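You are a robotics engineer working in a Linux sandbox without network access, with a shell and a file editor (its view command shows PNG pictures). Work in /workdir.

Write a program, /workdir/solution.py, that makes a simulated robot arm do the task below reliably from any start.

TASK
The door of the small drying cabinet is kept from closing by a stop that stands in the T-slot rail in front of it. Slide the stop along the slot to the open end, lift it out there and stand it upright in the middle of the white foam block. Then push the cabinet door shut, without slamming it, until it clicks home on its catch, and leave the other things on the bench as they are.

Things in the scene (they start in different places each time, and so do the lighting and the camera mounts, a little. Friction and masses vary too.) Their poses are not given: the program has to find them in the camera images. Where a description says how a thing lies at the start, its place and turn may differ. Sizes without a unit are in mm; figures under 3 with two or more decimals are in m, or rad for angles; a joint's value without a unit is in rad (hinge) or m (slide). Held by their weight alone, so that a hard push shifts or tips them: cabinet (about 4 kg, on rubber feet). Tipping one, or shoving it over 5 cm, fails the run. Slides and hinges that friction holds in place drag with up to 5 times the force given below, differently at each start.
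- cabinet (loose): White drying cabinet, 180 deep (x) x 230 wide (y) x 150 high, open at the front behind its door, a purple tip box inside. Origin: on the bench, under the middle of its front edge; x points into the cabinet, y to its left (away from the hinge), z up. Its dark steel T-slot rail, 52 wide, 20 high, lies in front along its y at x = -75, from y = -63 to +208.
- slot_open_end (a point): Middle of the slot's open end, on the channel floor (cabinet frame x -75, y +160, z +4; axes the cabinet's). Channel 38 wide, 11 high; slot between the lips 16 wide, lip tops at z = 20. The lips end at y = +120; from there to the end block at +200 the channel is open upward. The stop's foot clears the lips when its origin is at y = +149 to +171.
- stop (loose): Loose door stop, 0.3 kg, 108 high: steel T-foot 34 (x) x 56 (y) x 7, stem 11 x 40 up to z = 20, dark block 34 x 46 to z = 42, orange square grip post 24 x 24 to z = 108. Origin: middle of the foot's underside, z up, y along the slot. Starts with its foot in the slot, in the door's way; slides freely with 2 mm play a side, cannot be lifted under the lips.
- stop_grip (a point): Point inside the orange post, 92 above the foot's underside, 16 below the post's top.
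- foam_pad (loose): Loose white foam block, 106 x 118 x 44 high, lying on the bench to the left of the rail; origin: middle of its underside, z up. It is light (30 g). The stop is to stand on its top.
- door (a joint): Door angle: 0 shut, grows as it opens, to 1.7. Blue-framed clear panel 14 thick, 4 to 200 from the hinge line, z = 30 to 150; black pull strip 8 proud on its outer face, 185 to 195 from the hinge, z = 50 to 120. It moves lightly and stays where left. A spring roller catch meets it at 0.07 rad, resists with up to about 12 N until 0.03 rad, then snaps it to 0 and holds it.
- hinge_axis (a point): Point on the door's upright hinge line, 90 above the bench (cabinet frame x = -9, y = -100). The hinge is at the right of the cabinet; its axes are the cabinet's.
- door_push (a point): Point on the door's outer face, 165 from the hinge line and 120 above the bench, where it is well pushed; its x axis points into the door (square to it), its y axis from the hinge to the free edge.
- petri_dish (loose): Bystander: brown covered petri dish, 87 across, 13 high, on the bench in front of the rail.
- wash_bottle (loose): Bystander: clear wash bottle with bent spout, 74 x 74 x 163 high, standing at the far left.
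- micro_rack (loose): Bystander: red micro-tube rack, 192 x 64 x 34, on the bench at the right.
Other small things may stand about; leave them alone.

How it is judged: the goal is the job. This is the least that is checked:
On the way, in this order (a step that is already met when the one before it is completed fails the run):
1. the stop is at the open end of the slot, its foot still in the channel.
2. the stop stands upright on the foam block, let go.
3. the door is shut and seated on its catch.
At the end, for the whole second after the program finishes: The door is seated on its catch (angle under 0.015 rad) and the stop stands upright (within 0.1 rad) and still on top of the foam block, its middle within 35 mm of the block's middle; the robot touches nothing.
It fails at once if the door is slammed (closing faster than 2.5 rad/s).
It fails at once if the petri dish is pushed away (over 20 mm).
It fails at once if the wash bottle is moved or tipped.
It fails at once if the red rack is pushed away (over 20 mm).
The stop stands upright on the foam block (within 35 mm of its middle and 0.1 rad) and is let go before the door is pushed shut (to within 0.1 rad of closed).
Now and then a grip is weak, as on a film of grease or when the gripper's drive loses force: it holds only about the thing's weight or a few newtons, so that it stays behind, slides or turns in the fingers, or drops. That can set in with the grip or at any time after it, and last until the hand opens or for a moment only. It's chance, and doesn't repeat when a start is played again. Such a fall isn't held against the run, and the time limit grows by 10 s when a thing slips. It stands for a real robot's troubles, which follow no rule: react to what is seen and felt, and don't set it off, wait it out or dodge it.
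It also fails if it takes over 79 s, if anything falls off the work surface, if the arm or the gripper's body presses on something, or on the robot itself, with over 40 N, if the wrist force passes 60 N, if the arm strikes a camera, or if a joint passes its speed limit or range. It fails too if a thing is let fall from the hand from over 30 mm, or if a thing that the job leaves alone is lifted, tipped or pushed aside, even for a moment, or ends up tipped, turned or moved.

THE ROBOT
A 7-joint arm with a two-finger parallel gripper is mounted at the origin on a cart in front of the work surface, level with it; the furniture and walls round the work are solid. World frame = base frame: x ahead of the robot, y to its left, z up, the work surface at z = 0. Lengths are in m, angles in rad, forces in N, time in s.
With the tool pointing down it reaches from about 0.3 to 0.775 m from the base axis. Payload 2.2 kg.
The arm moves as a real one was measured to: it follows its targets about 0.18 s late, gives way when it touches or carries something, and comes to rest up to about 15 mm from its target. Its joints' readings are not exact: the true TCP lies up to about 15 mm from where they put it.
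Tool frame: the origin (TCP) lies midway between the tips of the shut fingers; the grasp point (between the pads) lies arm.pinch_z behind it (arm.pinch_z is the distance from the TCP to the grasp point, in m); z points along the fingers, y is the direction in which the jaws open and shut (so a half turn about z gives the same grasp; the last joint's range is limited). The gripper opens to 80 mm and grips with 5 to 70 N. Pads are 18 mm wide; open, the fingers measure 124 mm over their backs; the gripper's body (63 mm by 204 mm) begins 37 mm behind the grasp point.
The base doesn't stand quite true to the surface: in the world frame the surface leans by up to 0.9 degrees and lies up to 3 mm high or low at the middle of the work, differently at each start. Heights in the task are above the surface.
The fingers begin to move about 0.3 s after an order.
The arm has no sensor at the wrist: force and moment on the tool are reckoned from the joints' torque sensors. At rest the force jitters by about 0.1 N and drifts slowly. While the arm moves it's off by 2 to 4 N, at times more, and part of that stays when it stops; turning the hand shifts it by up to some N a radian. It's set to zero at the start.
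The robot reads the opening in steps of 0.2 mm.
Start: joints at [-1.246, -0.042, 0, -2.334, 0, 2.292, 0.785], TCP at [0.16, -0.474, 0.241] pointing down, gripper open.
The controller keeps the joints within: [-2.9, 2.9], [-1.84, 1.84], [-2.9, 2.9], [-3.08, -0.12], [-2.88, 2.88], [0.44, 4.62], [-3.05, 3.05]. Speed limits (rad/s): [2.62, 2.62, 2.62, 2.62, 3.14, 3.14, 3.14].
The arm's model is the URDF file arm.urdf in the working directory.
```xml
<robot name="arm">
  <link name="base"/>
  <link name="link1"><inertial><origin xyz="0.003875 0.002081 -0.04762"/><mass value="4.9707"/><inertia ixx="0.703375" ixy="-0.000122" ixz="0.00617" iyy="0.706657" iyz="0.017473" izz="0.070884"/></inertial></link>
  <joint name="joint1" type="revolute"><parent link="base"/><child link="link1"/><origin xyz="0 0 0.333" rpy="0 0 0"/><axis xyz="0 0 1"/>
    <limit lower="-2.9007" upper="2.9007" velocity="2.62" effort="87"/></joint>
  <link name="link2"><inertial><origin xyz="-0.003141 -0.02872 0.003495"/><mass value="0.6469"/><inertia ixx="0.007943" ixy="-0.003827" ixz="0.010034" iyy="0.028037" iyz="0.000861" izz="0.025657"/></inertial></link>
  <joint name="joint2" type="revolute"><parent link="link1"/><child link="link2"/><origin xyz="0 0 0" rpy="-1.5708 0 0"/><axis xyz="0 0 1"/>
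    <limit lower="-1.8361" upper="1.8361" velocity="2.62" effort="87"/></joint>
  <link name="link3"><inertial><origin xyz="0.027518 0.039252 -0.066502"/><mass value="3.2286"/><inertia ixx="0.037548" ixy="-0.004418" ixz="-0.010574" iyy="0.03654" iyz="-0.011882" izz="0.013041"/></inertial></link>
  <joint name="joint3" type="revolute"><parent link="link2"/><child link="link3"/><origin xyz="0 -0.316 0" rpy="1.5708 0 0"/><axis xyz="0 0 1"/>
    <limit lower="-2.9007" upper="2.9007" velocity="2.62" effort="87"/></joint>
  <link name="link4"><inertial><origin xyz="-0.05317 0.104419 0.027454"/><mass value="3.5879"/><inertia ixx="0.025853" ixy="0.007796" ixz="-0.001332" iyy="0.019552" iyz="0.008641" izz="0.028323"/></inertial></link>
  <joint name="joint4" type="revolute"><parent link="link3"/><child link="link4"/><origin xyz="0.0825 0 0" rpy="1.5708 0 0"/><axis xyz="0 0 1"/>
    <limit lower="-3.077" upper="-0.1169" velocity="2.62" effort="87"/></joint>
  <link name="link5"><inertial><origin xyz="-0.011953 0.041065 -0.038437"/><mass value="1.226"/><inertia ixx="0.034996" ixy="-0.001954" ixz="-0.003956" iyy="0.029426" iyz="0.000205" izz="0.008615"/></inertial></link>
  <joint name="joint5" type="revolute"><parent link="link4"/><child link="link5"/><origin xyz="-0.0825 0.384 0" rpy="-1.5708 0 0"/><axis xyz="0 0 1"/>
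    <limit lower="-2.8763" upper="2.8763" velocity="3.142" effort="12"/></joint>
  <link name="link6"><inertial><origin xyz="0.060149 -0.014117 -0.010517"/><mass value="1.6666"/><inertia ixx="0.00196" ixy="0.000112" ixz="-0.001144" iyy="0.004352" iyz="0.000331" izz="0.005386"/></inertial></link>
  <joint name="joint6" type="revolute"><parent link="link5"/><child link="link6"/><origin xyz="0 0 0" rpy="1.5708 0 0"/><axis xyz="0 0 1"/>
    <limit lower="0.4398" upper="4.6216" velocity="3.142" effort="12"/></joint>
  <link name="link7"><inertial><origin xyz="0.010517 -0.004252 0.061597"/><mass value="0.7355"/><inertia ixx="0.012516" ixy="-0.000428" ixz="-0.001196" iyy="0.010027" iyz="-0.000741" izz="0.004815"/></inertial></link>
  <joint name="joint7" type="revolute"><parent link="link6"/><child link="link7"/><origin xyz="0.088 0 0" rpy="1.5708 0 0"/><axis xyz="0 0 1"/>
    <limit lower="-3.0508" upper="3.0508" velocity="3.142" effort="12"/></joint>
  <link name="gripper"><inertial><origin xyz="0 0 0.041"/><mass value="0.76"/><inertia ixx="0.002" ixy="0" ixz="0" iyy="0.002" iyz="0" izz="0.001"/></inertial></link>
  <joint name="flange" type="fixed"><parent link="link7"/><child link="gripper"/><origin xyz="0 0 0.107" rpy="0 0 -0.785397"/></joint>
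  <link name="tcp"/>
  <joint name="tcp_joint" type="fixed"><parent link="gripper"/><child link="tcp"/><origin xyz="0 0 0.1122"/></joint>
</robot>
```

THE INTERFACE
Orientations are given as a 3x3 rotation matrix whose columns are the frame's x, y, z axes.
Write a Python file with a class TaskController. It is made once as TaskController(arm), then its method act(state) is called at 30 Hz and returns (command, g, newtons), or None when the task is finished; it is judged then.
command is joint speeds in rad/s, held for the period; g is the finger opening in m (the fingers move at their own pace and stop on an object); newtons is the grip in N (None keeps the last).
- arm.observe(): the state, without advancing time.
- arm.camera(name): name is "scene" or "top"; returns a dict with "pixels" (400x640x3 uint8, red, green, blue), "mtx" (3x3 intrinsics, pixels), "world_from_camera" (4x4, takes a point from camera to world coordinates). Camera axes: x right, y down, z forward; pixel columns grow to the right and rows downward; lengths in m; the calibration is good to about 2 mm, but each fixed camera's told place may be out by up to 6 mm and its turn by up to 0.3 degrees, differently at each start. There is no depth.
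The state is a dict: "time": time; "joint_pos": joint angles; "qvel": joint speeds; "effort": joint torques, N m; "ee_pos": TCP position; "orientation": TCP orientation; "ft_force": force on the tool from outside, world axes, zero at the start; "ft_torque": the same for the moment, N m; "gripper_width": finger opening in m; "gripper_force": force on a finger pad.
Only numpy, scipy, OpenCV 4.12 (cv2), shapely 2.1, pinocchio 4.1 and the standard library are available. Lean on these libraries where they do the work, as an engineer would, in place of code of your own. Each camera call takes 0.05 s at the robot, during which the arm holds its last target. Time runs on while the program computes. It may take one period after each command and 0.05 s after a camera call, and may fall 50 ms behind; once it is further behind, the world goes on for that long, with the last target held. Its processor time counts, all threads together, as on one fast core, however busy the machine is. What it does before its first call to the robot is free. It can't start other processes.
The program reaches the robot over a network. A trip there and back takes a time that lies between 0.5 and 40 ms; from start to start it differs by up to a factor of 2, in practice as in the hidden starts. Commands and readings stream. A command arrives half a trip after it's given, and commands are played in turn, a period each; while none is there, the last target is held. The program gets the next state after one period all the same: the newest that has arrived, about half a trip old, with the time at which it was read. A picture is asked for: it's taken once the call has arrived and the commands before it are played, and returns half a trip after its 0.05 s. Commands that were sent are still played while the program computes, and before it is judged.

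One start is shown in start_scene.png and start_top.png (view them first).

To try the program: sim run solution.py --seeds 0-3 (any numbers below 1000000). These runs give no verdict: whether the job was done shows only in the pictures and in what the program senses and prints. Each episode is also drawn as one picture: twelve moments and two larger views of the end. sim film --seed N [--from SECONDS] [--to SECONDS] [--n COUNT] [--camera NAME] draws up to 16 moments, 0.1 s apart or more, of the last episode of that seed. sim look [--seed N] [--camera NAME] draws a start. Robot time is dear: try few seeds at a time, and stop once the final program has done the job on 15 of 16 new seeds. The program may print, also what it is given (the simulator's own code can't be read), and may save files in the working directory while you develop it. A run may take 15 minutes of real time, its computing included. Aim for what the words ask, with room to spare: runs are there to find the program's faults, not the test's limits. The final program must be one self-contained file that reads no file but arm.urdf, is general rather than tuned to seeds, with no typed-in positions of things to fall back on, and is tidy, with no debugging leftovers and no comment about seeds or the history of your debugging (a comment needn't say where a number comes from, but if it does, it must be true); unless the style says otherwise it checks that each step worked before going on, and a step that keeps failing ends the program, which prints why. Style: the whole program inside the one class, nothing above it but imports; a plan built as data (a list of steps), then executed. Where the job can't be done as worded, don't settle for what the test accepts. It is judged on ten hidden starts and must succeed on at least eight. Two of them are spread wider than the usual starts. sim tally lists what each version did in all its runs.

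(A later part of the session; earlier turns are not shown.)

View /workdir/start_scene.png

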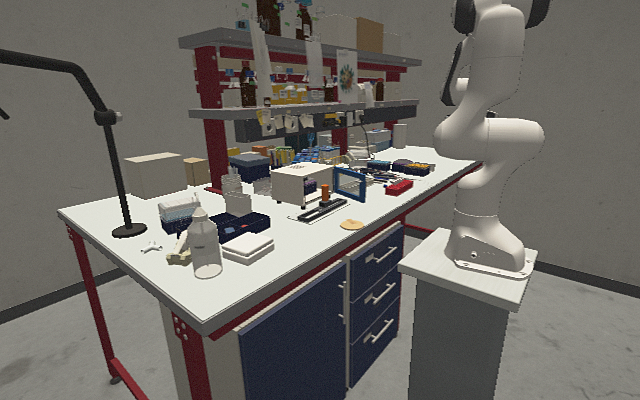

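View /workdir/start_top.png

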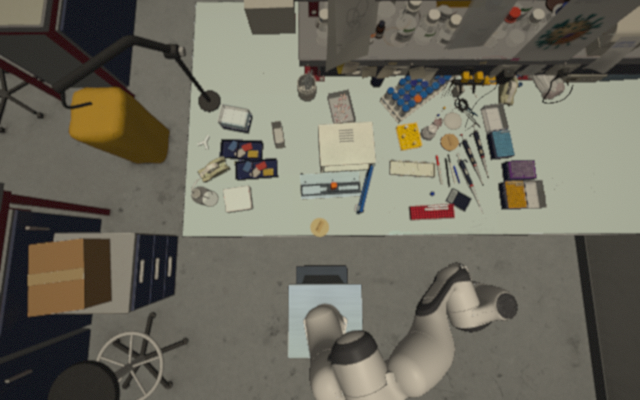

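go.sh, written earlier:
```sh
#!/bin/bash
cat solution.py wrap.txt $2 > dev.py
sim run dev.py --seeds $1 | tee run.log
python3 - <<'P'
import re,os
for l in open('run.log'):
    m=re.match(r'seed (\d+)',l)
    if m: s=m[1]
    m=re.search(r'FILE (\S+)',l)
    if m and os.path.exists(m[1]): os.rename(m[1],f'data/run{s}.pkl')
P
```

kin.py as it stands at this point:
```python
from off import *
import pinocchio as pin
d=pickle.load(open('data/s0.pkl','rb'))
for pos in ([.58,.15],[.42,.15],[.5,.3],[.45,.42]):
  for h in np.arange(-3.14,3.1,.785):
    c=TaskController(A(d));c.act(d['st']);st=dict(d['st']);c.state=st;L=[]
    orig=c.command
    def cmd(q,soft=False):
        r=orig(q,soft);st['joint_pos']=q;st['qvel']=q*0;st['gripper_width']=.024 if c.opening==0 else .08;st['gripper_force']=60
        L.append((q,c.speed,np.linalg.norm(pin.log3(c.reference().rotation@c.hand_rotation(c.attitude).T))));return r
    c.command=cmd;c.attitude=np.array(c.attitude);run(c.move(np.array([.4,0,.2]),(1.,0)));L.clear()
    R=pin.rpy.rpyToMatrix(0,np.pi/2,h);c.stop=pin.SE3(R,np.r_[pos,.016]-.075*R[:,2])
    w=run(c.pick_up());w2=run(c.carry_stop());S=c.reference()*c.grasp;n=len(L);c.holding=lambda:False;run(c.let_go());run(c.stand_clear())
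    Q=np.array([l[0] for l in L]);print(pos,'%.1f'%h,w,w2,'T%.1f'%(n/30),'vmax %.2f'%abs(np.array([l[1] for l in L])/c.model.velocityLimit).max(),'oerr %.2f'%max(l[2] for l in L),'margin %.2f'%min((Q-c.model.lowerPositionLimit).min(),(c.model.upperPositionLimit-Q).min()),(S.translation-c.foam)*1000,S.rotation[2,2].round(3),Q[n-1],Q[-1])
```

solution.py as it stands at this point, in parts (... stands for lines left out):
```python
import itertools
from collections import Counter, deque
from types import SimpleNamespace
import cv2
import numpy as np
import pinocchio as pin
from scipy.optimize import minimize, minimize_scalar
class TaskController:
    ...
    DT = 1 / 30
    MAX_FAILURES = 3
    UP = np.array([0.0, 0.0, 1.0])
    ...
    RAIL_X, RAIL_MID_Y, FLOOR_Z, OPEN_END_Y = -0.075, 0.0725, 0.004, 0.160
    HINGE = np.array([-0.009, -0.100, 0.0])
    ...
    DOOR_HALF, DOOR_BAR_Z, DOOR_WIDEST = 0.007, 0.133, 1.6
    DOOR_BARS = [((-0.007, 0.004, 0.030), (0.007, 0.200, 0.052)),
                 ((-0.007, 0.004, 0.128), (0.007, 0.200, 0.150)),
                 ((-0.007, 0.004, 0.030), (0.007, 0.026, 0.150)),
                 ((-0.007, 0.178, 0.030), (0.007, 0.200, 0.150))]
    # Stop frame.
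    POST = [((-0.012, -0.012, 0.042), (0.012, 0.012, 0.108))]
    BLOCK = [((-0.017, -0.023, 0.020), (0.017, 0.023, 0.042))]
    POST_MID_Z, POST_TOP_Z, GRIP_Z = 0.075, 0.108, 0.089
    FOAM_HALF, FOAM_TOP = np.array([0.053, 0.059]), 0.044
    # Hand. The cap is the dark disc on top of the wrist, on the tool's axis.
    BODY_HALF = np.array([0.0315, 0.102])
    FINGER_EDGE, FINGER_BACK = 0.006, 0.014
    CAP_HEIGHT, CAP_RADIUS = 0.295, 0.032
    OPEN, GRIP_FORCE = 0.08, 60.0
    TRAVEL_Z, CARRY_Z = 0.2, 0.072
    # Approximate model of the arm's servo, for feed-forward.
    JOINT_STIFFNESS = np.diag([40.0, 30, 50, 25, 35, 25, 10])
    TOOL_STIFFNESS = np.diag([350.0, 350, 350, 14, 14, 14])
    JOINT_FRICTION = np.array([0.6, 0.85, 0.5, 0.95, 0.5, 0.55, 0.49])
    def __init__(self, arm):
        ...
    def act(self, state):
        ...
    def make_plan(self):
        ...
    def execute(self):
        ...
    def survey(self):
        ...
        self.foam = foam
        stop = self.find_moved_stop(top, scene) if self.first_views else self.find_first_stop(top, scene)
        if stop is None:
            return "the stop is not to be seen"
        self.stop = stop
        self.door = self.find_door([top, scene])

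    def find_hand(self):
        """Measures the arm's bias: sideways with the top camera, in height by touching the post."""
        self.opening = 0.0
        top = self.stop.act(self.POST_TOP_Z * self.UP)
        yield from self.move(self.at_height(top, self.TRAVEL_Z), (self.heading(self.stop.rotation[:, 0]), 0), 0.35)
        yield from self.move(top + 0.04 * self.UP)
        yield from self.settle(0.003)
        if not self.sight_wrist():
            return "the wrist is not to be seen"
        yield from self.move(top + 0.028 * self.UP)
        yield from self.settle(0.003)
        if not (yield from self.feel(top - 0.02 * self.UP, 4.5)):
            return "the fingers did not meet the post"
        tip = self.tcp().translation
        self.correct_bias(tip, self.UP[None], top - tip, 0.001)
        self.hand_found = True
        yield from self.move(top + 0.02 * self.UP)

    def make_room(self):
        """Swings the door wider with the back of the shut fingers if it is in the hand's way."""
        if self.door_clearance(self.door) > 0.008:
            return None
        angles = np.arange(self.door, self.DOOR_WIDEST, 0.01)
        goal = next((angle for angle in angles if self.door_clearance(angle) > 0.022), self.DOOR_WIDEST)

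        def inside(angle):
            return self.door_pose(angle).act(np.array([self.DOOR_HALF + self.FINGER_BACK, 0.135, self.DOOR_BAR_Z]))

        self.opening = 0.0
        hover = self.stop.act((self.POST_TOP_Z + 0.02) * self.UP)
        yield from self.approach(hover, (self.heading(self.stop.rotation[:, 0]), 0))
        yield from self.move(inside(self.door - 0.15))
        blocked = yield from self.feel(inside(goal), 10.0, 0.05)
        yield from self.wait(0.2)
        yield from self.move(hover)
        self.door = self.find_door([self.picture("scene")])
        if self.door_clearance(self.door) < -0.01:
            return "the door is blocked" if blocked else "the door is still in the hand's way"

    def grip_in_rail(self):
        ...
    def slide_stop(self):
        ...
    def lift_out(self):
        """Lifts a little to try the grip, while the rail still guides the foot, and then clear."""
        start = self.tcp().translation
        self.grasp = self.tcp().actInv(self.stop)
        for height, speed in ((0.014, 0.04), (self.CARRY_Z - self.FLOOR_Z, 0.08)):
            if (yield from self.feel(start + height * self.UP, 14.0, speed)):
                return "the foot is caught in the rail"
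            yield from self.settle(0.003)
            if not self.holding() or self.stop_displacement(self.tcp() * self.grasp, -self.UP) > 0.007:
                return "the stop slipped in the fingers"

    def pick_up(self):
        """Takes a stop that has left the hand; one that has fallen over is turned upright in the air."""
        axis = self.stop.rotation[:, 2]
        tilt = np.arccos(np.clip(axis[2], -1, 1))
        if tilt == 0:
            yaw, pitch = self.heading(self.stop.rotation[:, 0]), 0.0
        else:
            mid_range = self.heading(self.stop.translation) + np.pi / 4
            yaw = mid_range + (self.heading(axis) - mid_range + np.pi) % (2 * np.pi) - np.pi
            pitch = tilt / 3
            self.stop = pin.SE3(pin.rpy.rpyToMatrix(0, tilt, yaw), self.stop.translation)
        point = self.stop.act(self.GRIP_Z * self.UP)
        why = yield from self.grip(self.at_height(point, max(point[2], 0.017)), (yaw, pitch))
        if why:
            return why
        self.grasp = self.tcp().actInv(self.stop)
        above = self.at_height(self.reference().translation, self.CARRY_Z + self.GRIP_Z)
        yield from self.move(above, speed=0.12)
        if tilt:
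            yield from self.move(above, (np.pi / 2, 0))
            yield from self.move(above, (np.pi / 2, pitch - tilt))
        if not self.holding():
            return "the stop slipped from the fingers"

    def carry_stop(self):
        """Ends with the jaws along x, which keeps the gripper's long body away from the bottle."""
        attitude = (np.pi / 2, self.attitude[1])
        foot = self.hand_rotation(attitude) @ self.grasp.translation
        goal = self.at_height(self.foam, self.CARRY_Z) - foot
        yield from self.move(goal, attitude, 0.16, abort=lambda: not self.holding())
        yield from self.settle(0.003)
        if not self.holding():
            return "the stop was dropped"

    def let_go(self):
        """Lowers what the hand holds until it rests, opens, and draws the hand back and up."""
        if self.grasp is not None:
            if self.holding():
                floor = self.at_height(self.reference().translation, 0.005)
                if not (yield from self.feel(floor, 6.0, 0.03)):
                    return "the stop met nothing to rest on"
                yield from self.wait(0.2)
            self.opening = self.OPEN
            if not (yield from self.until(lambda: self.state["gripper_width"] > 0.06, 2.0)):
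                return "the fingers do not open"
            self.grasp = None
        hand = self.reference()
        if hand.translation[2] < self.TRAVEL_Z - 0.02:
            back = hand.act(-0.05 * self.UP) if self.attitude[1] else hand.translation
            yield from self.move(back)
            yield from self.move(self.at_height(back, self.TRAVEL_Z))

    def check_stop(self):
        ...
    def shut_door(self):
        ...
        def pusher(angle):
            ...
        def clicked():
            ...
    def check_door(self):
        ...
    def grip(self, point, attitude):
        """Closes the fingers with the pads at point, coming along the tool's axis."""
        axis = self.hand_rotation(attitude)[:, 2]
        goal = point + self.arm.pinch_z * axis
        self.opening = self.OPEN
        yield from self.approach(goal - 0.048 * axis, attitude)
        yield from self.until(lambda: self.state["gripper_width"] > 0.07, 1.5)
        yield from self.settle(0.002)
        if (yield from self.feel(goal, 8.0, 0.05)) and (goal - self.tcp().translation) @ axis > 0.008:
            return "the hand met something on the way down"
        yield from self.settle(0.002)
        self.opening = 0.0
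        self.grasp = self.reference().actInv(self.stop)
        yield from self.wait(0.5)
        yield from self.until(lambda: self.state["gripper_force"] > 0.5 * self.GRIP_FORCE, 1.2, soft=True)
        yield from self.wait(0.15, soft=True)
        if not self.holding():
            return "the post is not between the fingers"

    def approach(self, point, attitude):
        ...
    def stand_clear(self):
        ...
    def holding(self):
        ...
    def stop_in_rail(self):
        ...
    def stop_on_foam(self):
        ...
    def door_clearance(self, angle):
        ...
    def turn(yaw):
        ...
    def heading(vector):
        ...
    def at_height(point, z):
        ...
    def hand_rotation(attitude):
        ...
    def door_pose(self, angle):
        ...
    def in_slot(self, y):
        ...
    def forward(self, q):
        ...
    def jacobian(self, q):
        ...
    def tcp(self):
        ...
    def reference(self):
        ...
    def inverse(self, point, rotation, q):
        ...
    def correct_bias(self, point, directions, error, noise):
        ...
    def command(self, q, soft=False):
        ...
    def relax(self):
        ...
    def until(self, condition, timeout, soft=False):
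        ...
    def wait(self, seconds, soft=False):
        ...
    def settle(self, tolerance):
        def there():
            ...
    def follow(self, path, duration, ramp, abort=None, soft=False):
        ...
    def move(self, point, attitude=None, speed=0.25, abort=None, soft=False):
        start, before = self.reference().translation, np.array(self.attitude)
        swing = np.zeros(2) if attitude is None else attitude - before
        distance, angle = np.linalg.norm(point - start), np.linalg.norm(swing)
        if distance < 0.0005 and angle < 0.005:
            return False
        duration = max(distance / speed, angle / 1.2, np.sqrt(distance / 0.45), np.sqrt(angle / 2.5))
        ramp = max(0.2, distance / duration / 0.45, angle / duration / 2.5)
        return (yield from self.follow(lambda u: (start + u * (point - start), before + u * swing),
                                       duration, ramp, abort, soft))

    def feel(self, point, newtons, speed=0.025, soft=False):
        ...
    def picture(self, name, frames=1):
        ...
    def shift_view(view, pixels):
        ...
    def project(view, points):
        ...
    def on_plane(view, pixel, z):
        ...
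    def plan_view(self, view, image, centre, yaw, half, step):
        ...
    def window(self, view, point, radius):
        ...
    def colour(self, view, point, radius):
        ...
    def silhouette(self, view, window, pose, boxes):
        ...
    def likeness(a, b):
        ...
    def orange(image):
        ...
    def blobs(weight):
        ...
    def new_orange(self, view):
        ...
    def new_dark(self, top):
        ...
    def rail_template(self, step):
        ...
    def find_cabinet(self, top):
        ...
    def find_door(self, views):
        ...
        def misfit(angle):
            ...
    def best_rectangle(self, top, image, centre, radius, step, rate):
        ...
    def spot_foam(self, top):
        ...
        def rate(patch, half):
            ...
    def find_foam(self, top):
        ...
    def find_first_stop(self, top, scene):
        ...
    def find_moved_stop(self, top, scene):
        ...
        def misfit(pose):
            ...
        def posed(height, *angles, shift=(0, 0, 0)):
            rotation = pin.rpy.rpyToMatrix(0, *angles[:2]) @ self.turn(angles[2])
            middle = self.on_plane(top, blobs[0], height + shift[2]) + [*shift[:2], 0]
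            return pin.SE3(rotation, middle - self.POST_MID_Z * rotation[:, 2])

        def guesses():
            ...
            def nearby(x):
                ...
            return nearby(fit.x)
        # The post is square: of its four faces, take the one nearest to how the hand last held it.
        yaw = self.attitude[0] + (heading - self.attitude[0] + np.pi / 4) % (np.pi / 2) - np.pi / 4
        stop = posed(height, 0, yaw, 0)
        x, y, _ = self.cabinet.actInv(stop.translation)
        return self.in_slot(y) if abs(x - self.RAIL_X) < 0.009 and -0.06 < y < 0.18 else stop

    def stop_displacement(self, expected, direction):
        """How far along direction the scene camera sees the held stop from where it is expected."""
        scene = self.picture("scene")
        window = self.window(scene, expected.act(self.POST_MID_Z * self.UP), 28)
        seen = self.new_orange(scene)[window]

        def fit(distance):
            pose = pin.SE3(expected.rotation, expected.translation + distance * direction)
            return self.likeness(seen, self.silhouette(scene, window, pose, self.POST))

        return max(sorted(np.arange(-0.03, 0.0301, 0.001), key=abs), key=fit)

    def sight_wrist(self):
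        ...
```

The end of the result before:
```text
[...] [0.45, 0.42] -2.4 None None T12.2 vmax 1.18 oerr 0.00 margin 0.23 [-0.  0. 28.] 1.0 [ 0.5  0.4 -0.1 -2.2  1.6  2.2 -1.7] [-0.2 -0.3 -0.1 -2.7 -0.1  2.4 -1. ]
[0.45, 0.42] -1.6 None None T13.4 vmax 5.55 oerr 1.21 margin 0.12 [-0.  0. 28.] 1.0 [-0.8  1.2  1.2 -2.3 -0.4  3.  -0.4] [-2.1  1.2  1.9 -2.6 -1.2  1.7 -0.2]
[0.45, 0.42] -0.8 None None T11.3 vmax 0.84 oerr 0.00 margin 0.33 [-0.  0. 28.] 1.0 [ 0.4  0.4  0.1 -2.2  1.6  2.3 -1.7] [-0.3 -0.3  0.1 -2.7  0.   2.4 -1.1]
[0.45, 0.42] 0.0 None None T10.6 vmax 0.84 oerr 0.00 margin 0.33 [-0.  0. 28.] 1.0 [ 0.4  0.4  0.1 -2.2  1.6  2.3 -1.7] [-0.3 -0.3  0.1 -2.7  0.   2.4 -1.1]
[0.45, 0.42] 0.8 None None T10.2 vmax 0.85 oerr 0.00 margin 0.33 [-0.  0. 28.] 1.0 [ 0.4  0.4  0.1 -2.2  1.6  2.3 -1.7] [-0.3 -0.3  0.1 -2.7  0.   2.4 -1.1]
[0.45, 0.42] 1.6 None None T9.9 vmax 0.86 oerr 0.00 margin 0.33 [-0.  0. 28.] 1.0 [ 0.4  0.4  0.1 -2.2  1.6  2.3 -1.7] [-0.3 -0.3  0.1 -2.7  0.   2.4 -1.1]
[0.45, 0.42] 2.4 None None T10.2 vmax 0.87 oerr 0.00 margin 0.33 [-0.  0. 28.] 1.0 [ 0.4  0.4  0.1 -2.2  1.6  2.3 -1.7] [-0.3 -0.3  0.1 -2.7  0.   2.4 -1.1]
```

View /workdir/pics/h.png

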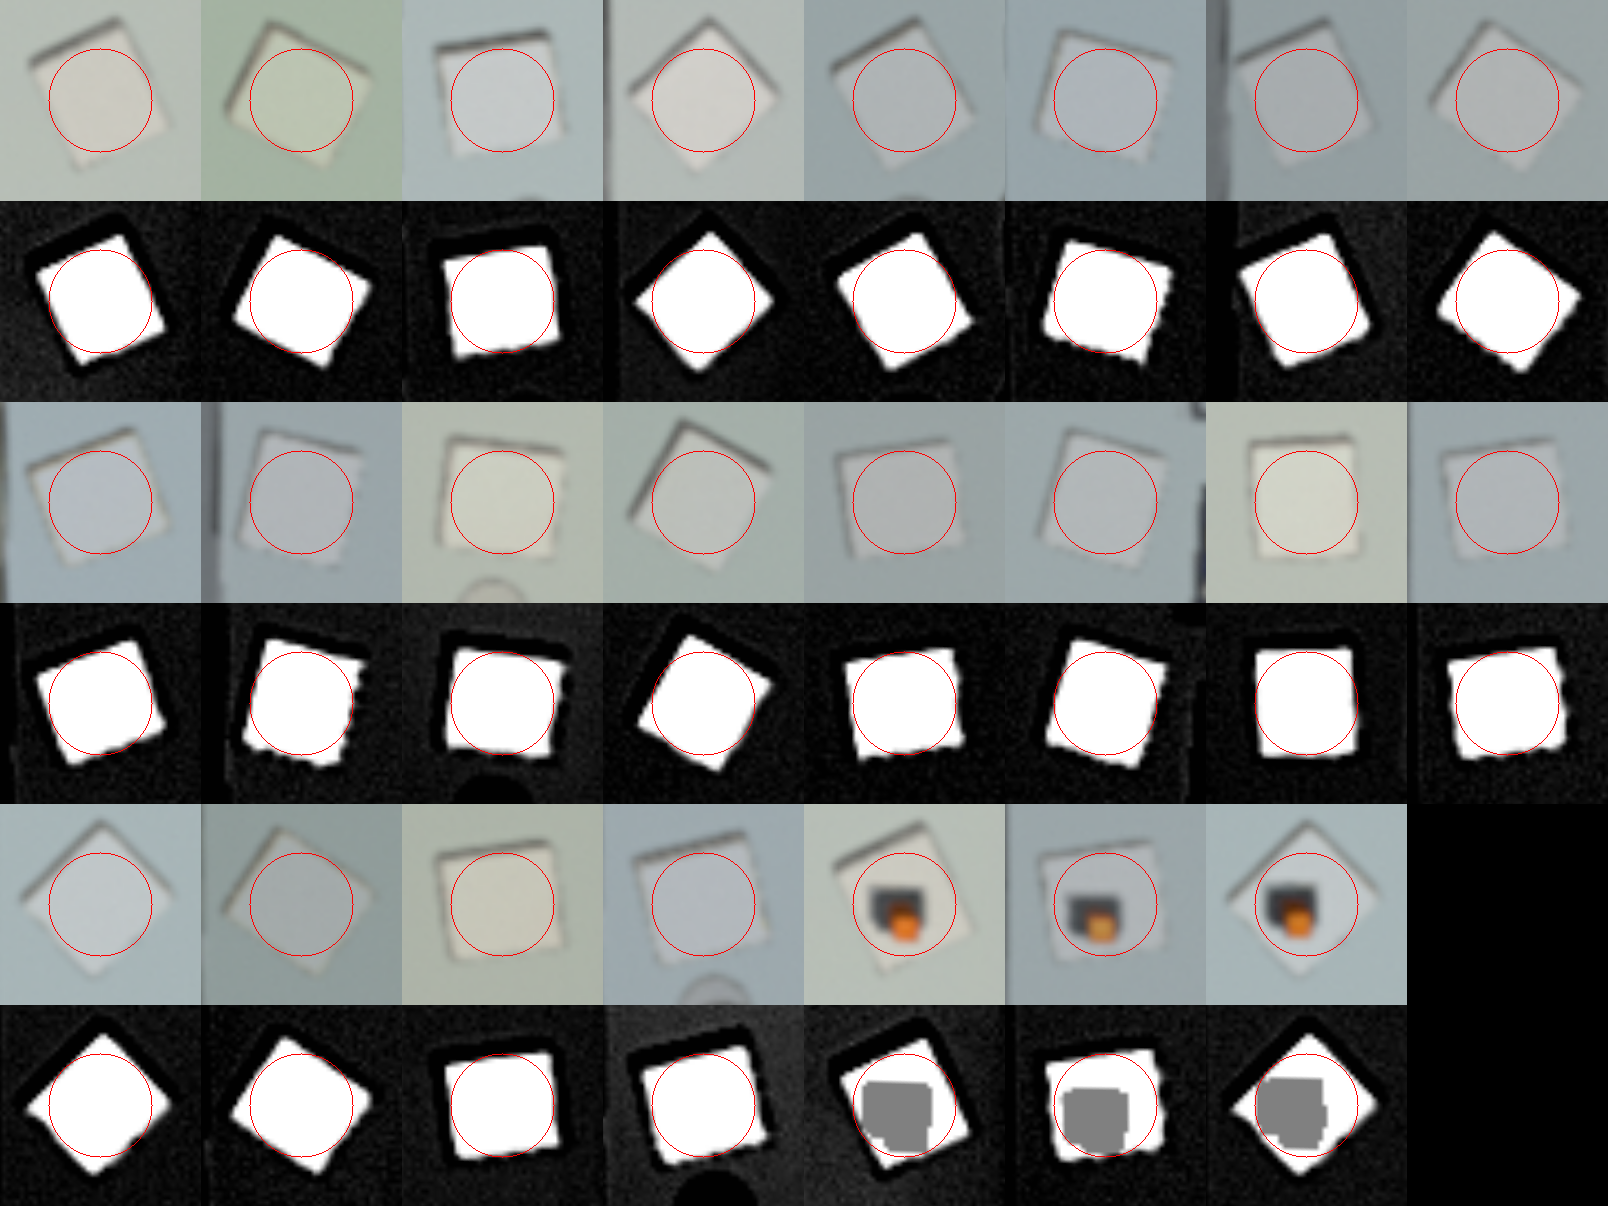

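```bash
cd /workdir; python3 - <<'E'
s=open('solution.py').read()
a=s.index("    def find_hand");b=s.index("    def make_room")
s=s[:a]+'''    def find_hand(self):
        """Measures the arm's bias: sights the wrist, then touches the cabinet's top edge and the post."""
        self.opening = 0.0
        inward = self.cabinet.rotation[:, 0]
        edge = self.cabinet.act(np.array([-self.FINGER_EDGE, 0.03, self.DOOR_BAR_Z + 0.004]))
        post = self.stop.act(self.POST_TOP_Z * self.UP)
        yield from self.approach(edge - 0.035 * inward, (self.heading(inward), 0))
        yield from self.settle(0.003)
        if not self.sight_wrist():
            return "the wrist is not to be seen"
        for name, point, direction in (("cabinet", edge, inward), ("post", post, -self.UP)):
            yield from self.move(point - 0.024 * direction)
            if not (yield from self.feel(point + 0.028 * direction, 4.5)):
                return f"the fingers did not meet the {name}"
            tip = self.tcp().translation
            self.correct_bias(tip, direction[None], point - tip, 0.001)
        self.hand_found = True
        yield from self.move(post + 0.02 * self.UP)

'''+s[b:]
a=s.index("    def pick_up");b=s.index("    def let_go")
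s=s[:a]+'''    def pick_up(self):
        """Takes a stop that has left the hand; one that has fallen over is turned upright in the air."""
        axis = self.stop.rotation[:, 2]
        yaw, tilt = self.heading(self.stop.rotation[:, 0]), 0.0
        if axis[2] < 0.995:
            mid_range = self.heading(self.stop.translation) + np.pi / 4
            off_middle = (self.heading(axis) - mid_range + np.pi) % (2 * np.pi) - np.pi
            yaw, tilt = mid_range + off_middle, np.arccos(axis[2])
            if abs(off_middle) > 2.0:  # too near the last joint's limit: the same grasp, half a turn round
                yaw, tilt = yaw - np.copysign(np.pi, off_middle), -tilt
        point = self.stop.act(self.GRIP_Z * self.UP)
        why = yield from self.grip(self.at_height(point, max(point[2], 0.017)), (yaw, tilt / 3))
        if why:
            return why
        above = self.at_height(self.reference().translation, self.CARRY_Z + self.GRIP_Z)
        yield from self.move(above, speed=0.12)
        if tilt:
            side = np.sign(tilt)
            yield from self.move(above, (side * 1.1, -tilt / 8))
            yield from self.move(above, (side * np.pi / 2, -2 * tilt / 3))
        if not self.holding():
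            return "the stop slipped from the fingers"

    def carry_stop(self):
        """Ends with the jaws along x, which keeps the gripper's long body away from the bottle."""
        pitch = self.attitude[1]
        attitude = (-np.pi / 2 if pitch > 0 else np.pi / 2, pitch)
        goal = self.at_height(self.foam, self.CARRY_Z) - self.hand_rotation(attitude) @ self.grasp.translation
        yield from self.move(goal, attitude, 0.16, abort=lambda: not self.holding())
        yield from self.settle(0.003)
        if not self.holding():
            return "the stop was dropped"

'''+s[b:]
s=s.replace("FINGER_EDGE, FINGER_BACK = 0.006","FINGER_EDGE, FINGER_BACK = 0.009")
s=s.replace("np.linalg.norm(point - start), np.linalg.norm(swing)","np.linalg.norm(point - start), np.linalg.norm(swing * [1, 1.8])")
s=s.replace('''            middle = self.on_plane(top, blobs[0], height + shift[2]) + [*shift[:2], 0]
            return pin.SE3(rotation, middle - self.POST_MID_Z * rotation[:, 2])
''','''            lit = 0.012 * rotation[2, 2]  # from above, a standing post shows mostly its bright top
            seen = self.on_plane(top, blobs[0], height + lit + shift[2]) + [*shift[:2], 0]
            return pin.SE3(rotation, seen - (self.POST_MID_Z + lit) * rotation[:, 2])
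''')
s=s.replace('''        self.grasp = self.reference().actInv(self.stop)
        yield from self.wait(0.5)''','''        self.grasp = self.tcp().actInv(self.stop)
        yield from self.wait(0.5)''')
open('solution.py','w').write(s)
w=open('wrap.txt').read()
w=w.replace("    def stop_displacement","""    def correct_bias(s, p, d, e, n):
        print('        residual', (d @ e * 1000).round(1)); super().correct_bias(p, d, e, n)
    def stop_displacement""")
open('wrap.txt','w').write(w)
E
sed -i 's/np.arange(-3.14,3.1,.785)/np.arange(-3.14,3.1,.26)/' kin.py; python3 kin.py | grep -v survey > kin.log; wc -l kin.log; awk '{for(i=1;i<=NF;i++){if($i=="vmax")v=$(i+1);if($i=="oerr")o=$(i+1);if($i=="margin")m=$(i+1)} if(v>0.65||o>0.02||m<0.13)print}' kin.log | cut -c1-150; ./go.sh 4-5
```

```text
96 kin.log
[0.58, 0.15] -3.1 None None T11.6 vmax 1.23 oerr 0.03 margin 0.12 [ 0. -0. 28.] 1.0 [ 0.4  0.4  0.1 -2.2  1.6  2.3  1.5] [-0.3 -0.3  0.1 -2.7  0.   2.
[0.58, 0.15] -2.9 None None T11.7 vmax 0.76 oerr 0.00 margin 0.33 [ 0. -0. 28.] 1.0 [ 0.5  0.4 -0.1 -2.2  1.6  2.2  1.5] [-0.2 -0.3 -0.1 -2.7 -0.   2.
[0.58, 0.15] -2.6 None None T11.8 vmax 1.36 oerr 0.00 margin 0.33 [ 0. -0. 28.] 1.0 [ 0.5  0.4 -0.  -2.2  1.6  2.2  1.5] [-0.2 -0.3 -0.  -2.7 -0.   2.
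[0.58, 0.15] -2.4 None None T11.9 vmax 1.03 oerr 0.00 margin 0.33 [ 0. -0. 28.] 1.0 [ 0.4  0.4 -0.  -2.2  1.6  2.2  1.5] [-0.2 -0.3 -0.  -2.7 -0.   2.
[0.58, 0.15] -2.1 None None T12.1 vmax 0.84 oerr 0.00 margin 0.33 [ 0. -0. 28.] 1.0 [ 0.4  0.4  0.  -2.2  1.6  2.2  1.5] [-0.3 -0.3 -0.  -2.7 -0.   2.
[0.58, 0.15] -1.8 None None T12.3 vmax 0.72 oerr 0.00 margin 0.33 [ 0. -0. 28.] 1.0 [ 0.4  0.4  0.  -2.2  1.6  2.2  1.5] [-0.3 -0.3 -0.  -2.7 -0.   2.
[0.58, 0.15] 0.2 None None T11.5 vmax 0.67 oerr 0.00 margin 0.33 [ 0. -0. 28.] 1.0 [ 0.4  0.4  0.1 -2.2  1.6  2.3 -1.7] [-0.3 -0.3  0.1 -2.7  0.   2.4
[0.58, 0.15] 0.5 None None T11.4 vmax 0.69 oerr 0.00 margin 0.33 [ 0. -0. 28.] 1.0 [ 0.4  0.4  0.1 -2.2  1.6  2.3 -1.7] [-0.3 -0.3  0.1 -2.7  0.   2.4
[0.42, 0.15] -3.1 None None T11.6 vmax 1.42 oerr 0.45 margin 0.12 [-0. -0. 28.] 0.963 [-0.1  0.5  0.5 -2.1  1.4  2.4  1.5] [-0.7 -0.4  0.5 -2.7  0.3  
[0.42, 0.15] -2.9 None None T11.7 vmax 4.42 oerr 0.50 margin 0.12 [-0. -0. 28.] 0.999 [-0.3  0.5  0.7 -2.2  1.4  2.5  1.5] [-1.  -0.4  0.7 -2.7  0.4  
[0.42, 0.15] -2.6 None None T11.7 vmax 5.55 oerr 0.03 margin 0.12 [-0. -0. 28.] 1.0 [ 0.3  0.4  0.1 -2.2  1.6  2.3  1.5] [-0.4 -0.3  0.1 -2.7  0.1  2.
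[0.42, 0.15] -2.4 None None T11.8 vmax 1.81 oerr 0.00 margin 0.23 [-0. -0. 28.] 1.0 [ 0.4  0.4  0.  -2.2  1.6  2.3  1.5] [-0.3 -0.3  0.  -2.7  0.   2.
[0.42, 0.15] -2.1 None None T11.9 vmax 1.20 oerr 0.00 margin 0.27 [-0. -0. 28.] 1.0 [ 0.4  0.4  0.  -2.2  1.6  2.2  1.5] [-0.3 -0.3  0.  -2.7  0.   2.
[0.42, 0.15] -1.8 None None T12.2 vmax 0.95 oerr 0.00 margin 0.30 [-0. -0. 28.] 1.0 [ 0.4  0.4  0.  -2.2  1.6  2.2  1.5] [-0.3 -0.3  0.  -2.7  0.   2.
[0.42, 0.15] -1.6 None None T12.5 vmax 0.81 oerr 0.00 margin 0.33 [-0. -0. 28.] 1.0 [ 0.4  0.4  0.  -2.2  1.6  2.2  1.5] [-0.3 -0.3  0.  -2.7  0.   2.
[0.42, 0.15] -1.3 None None T12.8 vmax 0.72 oerr 0.00 margin 0.33 [-0. -0. 28.] 1.0 [ 0.4  0.4  0.  -2.2  1.6  2.2  1.5] [-0.3 -0.3  0.  -2.7  0.   2.
[0.42, 0.15] -1.1 None None T13.2 vmax 0.67 oerr 0.00 margin 0.33 [-0. -0. 28.] 1.0 [ 0.4  0.4  0.  -2.2  1.6  2.2  1.5] [-0.3 -0.3  0.  -2.7  0.   2.
[0.5, 0.3] -2.9 None None T10.8 vmax 1.22 oerr 0.07 margin 0.12 [-0. -0. 28.] 0.999 [ 0.3  0.4  0.1 -2.2  1.6  2.3  1.5] [-0.4 -0.3  0.1 -2.7  0.1  2.
[0.5, 0.3] -2.6 None None T11.0 vmax 1.92 oerr 0.12 margin 0.12 [-0. -0. 28.] 1.0 [ 0.2  0.4  0.2 -2.2  1.6  2.3  1.5] [-0.5 -0.3  0.2 -2.7  0.1  2.4 
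[0.5, 0.3] -2.4 None None T11.1 vmax 1.66 oerr 0.00 margin 0.33 [-0. -0. 28.] 1.0 [ 0.5  0.4 -0.  -2.2  1.6  2.2  1.5] [-0.2 -0.3 -0.  -2.7 -0.   2.4 
[0.5, 0.3] -2.1 None None T11.3 vmax 1.17 oerr 0.00 margin 0.33 [-0. -0. 28.] 1.0 [ 0.4  0.4 -0.  -2.2  1.6  2.2  1.5] [-0.2 -0.3 -0.  -2.7 -0.   2.4 
[0.5, 0.3] -1.8 None None T11.5 vmax 0.92 oerr 0.00 margin 0.33 [-0. -0. 28.] 1.0 [ 0.4  0.4 -0.  -2.2  1.6  2.2  1.5] [-0.2 -0.3 -0.  -2.7 -0.   2.4 
[0.5, 0.3] -1.6 None None T11.7 vmax 0.78 oerr 0.00 margin 0.33 [ 0. -0. 28.] 1.0 [ 0.4  0.4  0.  -2.2  1.6  2.2  1.5] [-0.3 -0.3 -0.  -2.7 -0.   2.4 
[0.5, 0.3] -1.3 None None T12.0 vmax 0.69 oerr 0.00 margin 0.33 [ 0. -0. 28.] 1.0 [ 0.4  0.4  0.  -2.2  1.6  2.2  1.5] [-0.3 -0.3 -0.  -2.7 -0.   2.4 
[0.45, 0.42] -3.1 None None T12.1 vmax 0.77 oerr 0.00 margin 0.33 [-0.  0. 28.] 1.0 [ 0.4  0.4  0.1 -2.2  1.6  2.3 -1.7] [-0.3 -0.3  0.1 -2.7  0.   2.
[0.45, 0.42] -2.9 None None T12.5 vmax 0.77 oerr 0.00 margin 0.33 [-0.  0. 28.] 1.0 [ 0.4  0.4  0.1 -2.2  1.6  2.3 -1.7] [-0.3 -0.3  0.1 -2.7  0.   2.
[0.45, 0.42] -2.6 None None T11.4 vmax 0.86 oerr 0.00 margin 0.19 [-0.  0. 28.] 1.0 [ 0.4  0.4  0.  -2.2  1.6  2.3  1.5] [-0.3 -0.3  0.  -2.7  0.   2.
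[0.45, 0.42] -2.4 None None T11.6 vmax 0.98 oerr 0.00 margin 0.33 [-0.  0. 28.] 1.0 [ 0.5  0.4 -0.1 -2.2  1.6  2.2  1.5] [-0.2 -0.3 -0.1 -2.7 -0.1  2.
[0.45, 0.42] -2.1 None None T11.7 vmax 1.37 oerr 0.00 margin 0.33 [-0.  0. 28.] 1.0 [ 0.5  0.4 -0.  -2.2  1.6  2.2  1.5] [-0.2 -0.3 -0.  -2.7 -0.   2.
[0.45, 0.42] -1.8 None None T11.9 vmax 1.04 oerr 0.00 margin 0.33 [-0.  0. 28.] 1.0 [ 0.4  0.4 -0.  -2.2  1.6  2.2  1.5] [-0.2 -0.3 -0.  -2.7 -0.   2.
[0.45, 0.42] -1.6 None None T12.1 vmax 0.85 oerr 0.00 margin 0.33 [-0.  0. 28.] 1.0 [ 0.4  0.4 -0.  -2.2  1.6  2.2  1.5] [-0.2 -0.3 -0.  -2.7 -0.   2.
[0.45, 0.42] -1.3 None None T12.3 vmax 0.74 oerr 0.00 margin 0.33 [-0.  0. 28.] 1.0 [ 0.4  0.4 -0.  -2.2  1.6  2.2  1.5] [-0.2 -0.3 -0.  -2.7 -0.   2.
[0.45, 0.42] -1.1 None None T12.5 vmax 0.67 oerr 0.00 margin 0.33 [-0.  0. 28.] 1.0 [ 0.4  0.4  0.  -2.2  1.6  2.2  1.5] [-0.3 -0.3 -0.  -2.7 -0.   2.
[0.45, 0.42] -0.3 None None T11.3 vmax 0.73 oerr 0.00 margin 0.33 [-0.  0. 28.] 1.0 [ 0.4  0.4  0.1 -2.2  1.6  2.3 -1.7] [-0.3 -0.3  0.1 -2.7  0.   2.
[0.45, 0.42] -0.0 None None T11.2 vmax 0.73 oerr 0.00 margin 0.33 [-0.  0. 28.] 1.0 [ 0.4  0.4  0.1 -2.2  1.6  2.3 -1.7] [-0.3 -0.3  0.1 -2.7  0.   2.
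[0.45, 0.42] 0.2 None None T11.1 vmax 0.73 oerr 0.00 margin 0.33 [-0.  0. 28.] 1.0 [ 0.4  0.4  0.1 -2.2  1.6  2.3 -1.7] [-0.3 -0.3  0.1 -2.7  0.   2.4
[0.45, 0.42] 0.5 None None T11.0 vmax 0.74 oerr 0.00 margin 0.33 [-0.  0. 28.] 1.0 [ 0.4  0.4  0.1 -2.2  1.6  2.3 -1.7] [-0.3 -0.3  0.1 -2.7  0.   2.4
[0.45, 0.42] 0.8 None None T11.0 vmax 0.74 oerr 0.00 margin 0.33 [-0.  0. 28.] 1.0 [ 0.4  0.4  0.1 -2.2  1.6  2.3 -1.7] [-0.3 -0.3  0.1 -2.7  0.   2.4
[0.45, 0.42] 1.0 None None T11.0 vmax 0.74 oerr 0.00 margin 0.33 [-0.  0. 28.] 1.0 [ 0.4  0.4  0.1 -2.2  1.6  2.3 -1.7] [-0.3 -0.3  0.1 -2.7  0.   2.4
[0.45, 0.42] 1.3 None None T11.0 vmax 0.75 oerr 0.00 margin 0.33 [-0.  0. 28.] 1.0 [ 0.4  0.4  0.1 -2.2  1.6  2.3 -1.7] [-0.3 -0.3  0.1 -2.7  0.   2.4
[0.45, 0.42] 1.5 None None T11.1 vmax 0.75 oerr 0.00 margin 0.33 [-0.  0. 28.] 1.0 [ 0.4  0.4  0.1 -2.2  1.6  2.3 -1.7] [-0.3 -0.3  0.1 -2.7  0.   2.4
[0.45, 0.42] 1.8 None None T11.2 vmax 0.76 oerr 0.00 margin 0.33 [-0.  0. 28.] 1.0 [ 0.4  0.4  0.1 -2.2  1.6  2.3 -1.7] [-0.3 -0.3  0.1 -2.7  0.   2.4
[0.45, 0.42] 2.1 None None T11.3 vmax 0.76 oerr 0.00 margin 0.33 [-0.  0. 28.] 1.0 [ 0.4  0.4  0.1 -2.2  1.6  2.3 -1.7] [-0.3 -0.3  0.1 -2.7  0.   2.4
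[0.45, 0.42] 2.3 None None T11.4 vmax 0.77 oerr 0.00 margin 0.33 [-0.  0. 28.] 1.0 [ 0.4  0.4  0.1 -2.2  1.6  2.3 -1.7] [-0.3 -0.3  0.1 -2.7  0.   2.4
[0.45, 0.42] 2.6 None None T11.6 vmax 0.77 oerr 0.00 margin 0.33 [-0.  0. 28.] 1.0 [ 0.4  0.4  0.1 -2.2  1.6  2.3 -1.7] [-0.3 -0.3  0.1 -2.7  0.   2.4
[0.45, 0.42] 2.8 None None T11.8 vmax 0.77 oerr 0.00 margin 0.33 [-0.  0. 28.] 1.0 [ 0.4  0.4  0.1 -2.2  1.6  2.3 -1.7] [-0.3 -0.3  0.1 -2.7  0.   2.4
seed 4: ran (36.43 s, 0.39 s of it while the program computed)
  peaks (forces smoothed over 0.04 s; joint_speed as a share of its limit): {'wrist_N': 22.28, 'joint_speed': 0.33}
  printed:
            cab [617.3 -37.3] door 1.248 foam [501. 421.] stop-foam [  44. -401.  -40.] axis [0. 0. 1.] yaw -0.04
      0.0 s  survey the bench: done
            residual [-5.  3.]
            residual [-7.1]
            residual [4.5]
      8.4 s  find the hand: done
      8.4 s  make room beside the door: done
     11.8 s  grip the stop: done
     13.8 s  slide the stop to the open end: done
     15.7 s  lift the stop out: done
     18.2 s  carry the stop to the foam: done
     21.3 s  stand the stop on the foam: done
            cab [617.3 -37.3] door 1.247 foam [501. 421.] stop-foam [7. 8. 0.] axis [0. 0. 1.] yaw 1.31
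     23.9 s  check the stop: done
     33.2 s  push the door shut: done
            cab [618.2 -37.8] door -0.005 foam [501. 421.] stop-foam [7. 8. 0.] axis [0. 0. 1.] yaw -0.26
     34.9 s  check the door: done
    FILE data/r149762.pkl bias [  1.   9.   1. -10.  -0.  -7.  -0.  -4.   1.  -1.] disp [4, 5, 1, 0]
seed 5: ran (41.13 s, 0.38 s of it while the program computed)
  peaks (forces smoothed over 0.04 s; joint_speed as a share of its limit): {'wrist_N': 19.06, 'joint_speed': 0.36}
  printed:
            cab [ 640.7 -139.9] door 1.276 foam [468. 293.] stop-foam [ 101. -396.  -40.] axis [0. 0. 1.] yaw -0.09
      0.0 s  survey the bench: done
            residual [-3.  1.]
            residual [-4.1]
            residual [2.]
      8.2 s  find the hand: done
     11.8 s  make room beside the door: done
     15.2 s  grip the stop: done
     17.6 s  slide the stop to the open end: done
     19.6 s  lift the stop out: done
     22.2 s  carry the stop to the foam: done
     25.1 s  stand the stop on the foam: done
            cab [ 640.5 -140.3] door 1.575 foam [468. 293.] stop-foam [-0.  4.  0.] axis [0. 0. 1.] yaw 1.57
     27.5 s  check the stop: done
     37.8 s  push the door shut: done
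            cab [ 641.7 -140.4] door 0.007 foam [468. 293.] stop-foam [-0.  4.  0.] axis [0. 0. 1.] yaw 0.00
     39.5 s  check the door: done
    FILE data/r801859.pkl bias [ 0.  4. -0. -5. -0. -5. -0. -2.  0.  0.] disp [2, 0, -1, 0]
seed 4 drawn, picture: /workdir/pics/film_26_4.png
seed 5 drawn, picture: /workdir/pics/film_26_5.png
2 run
```

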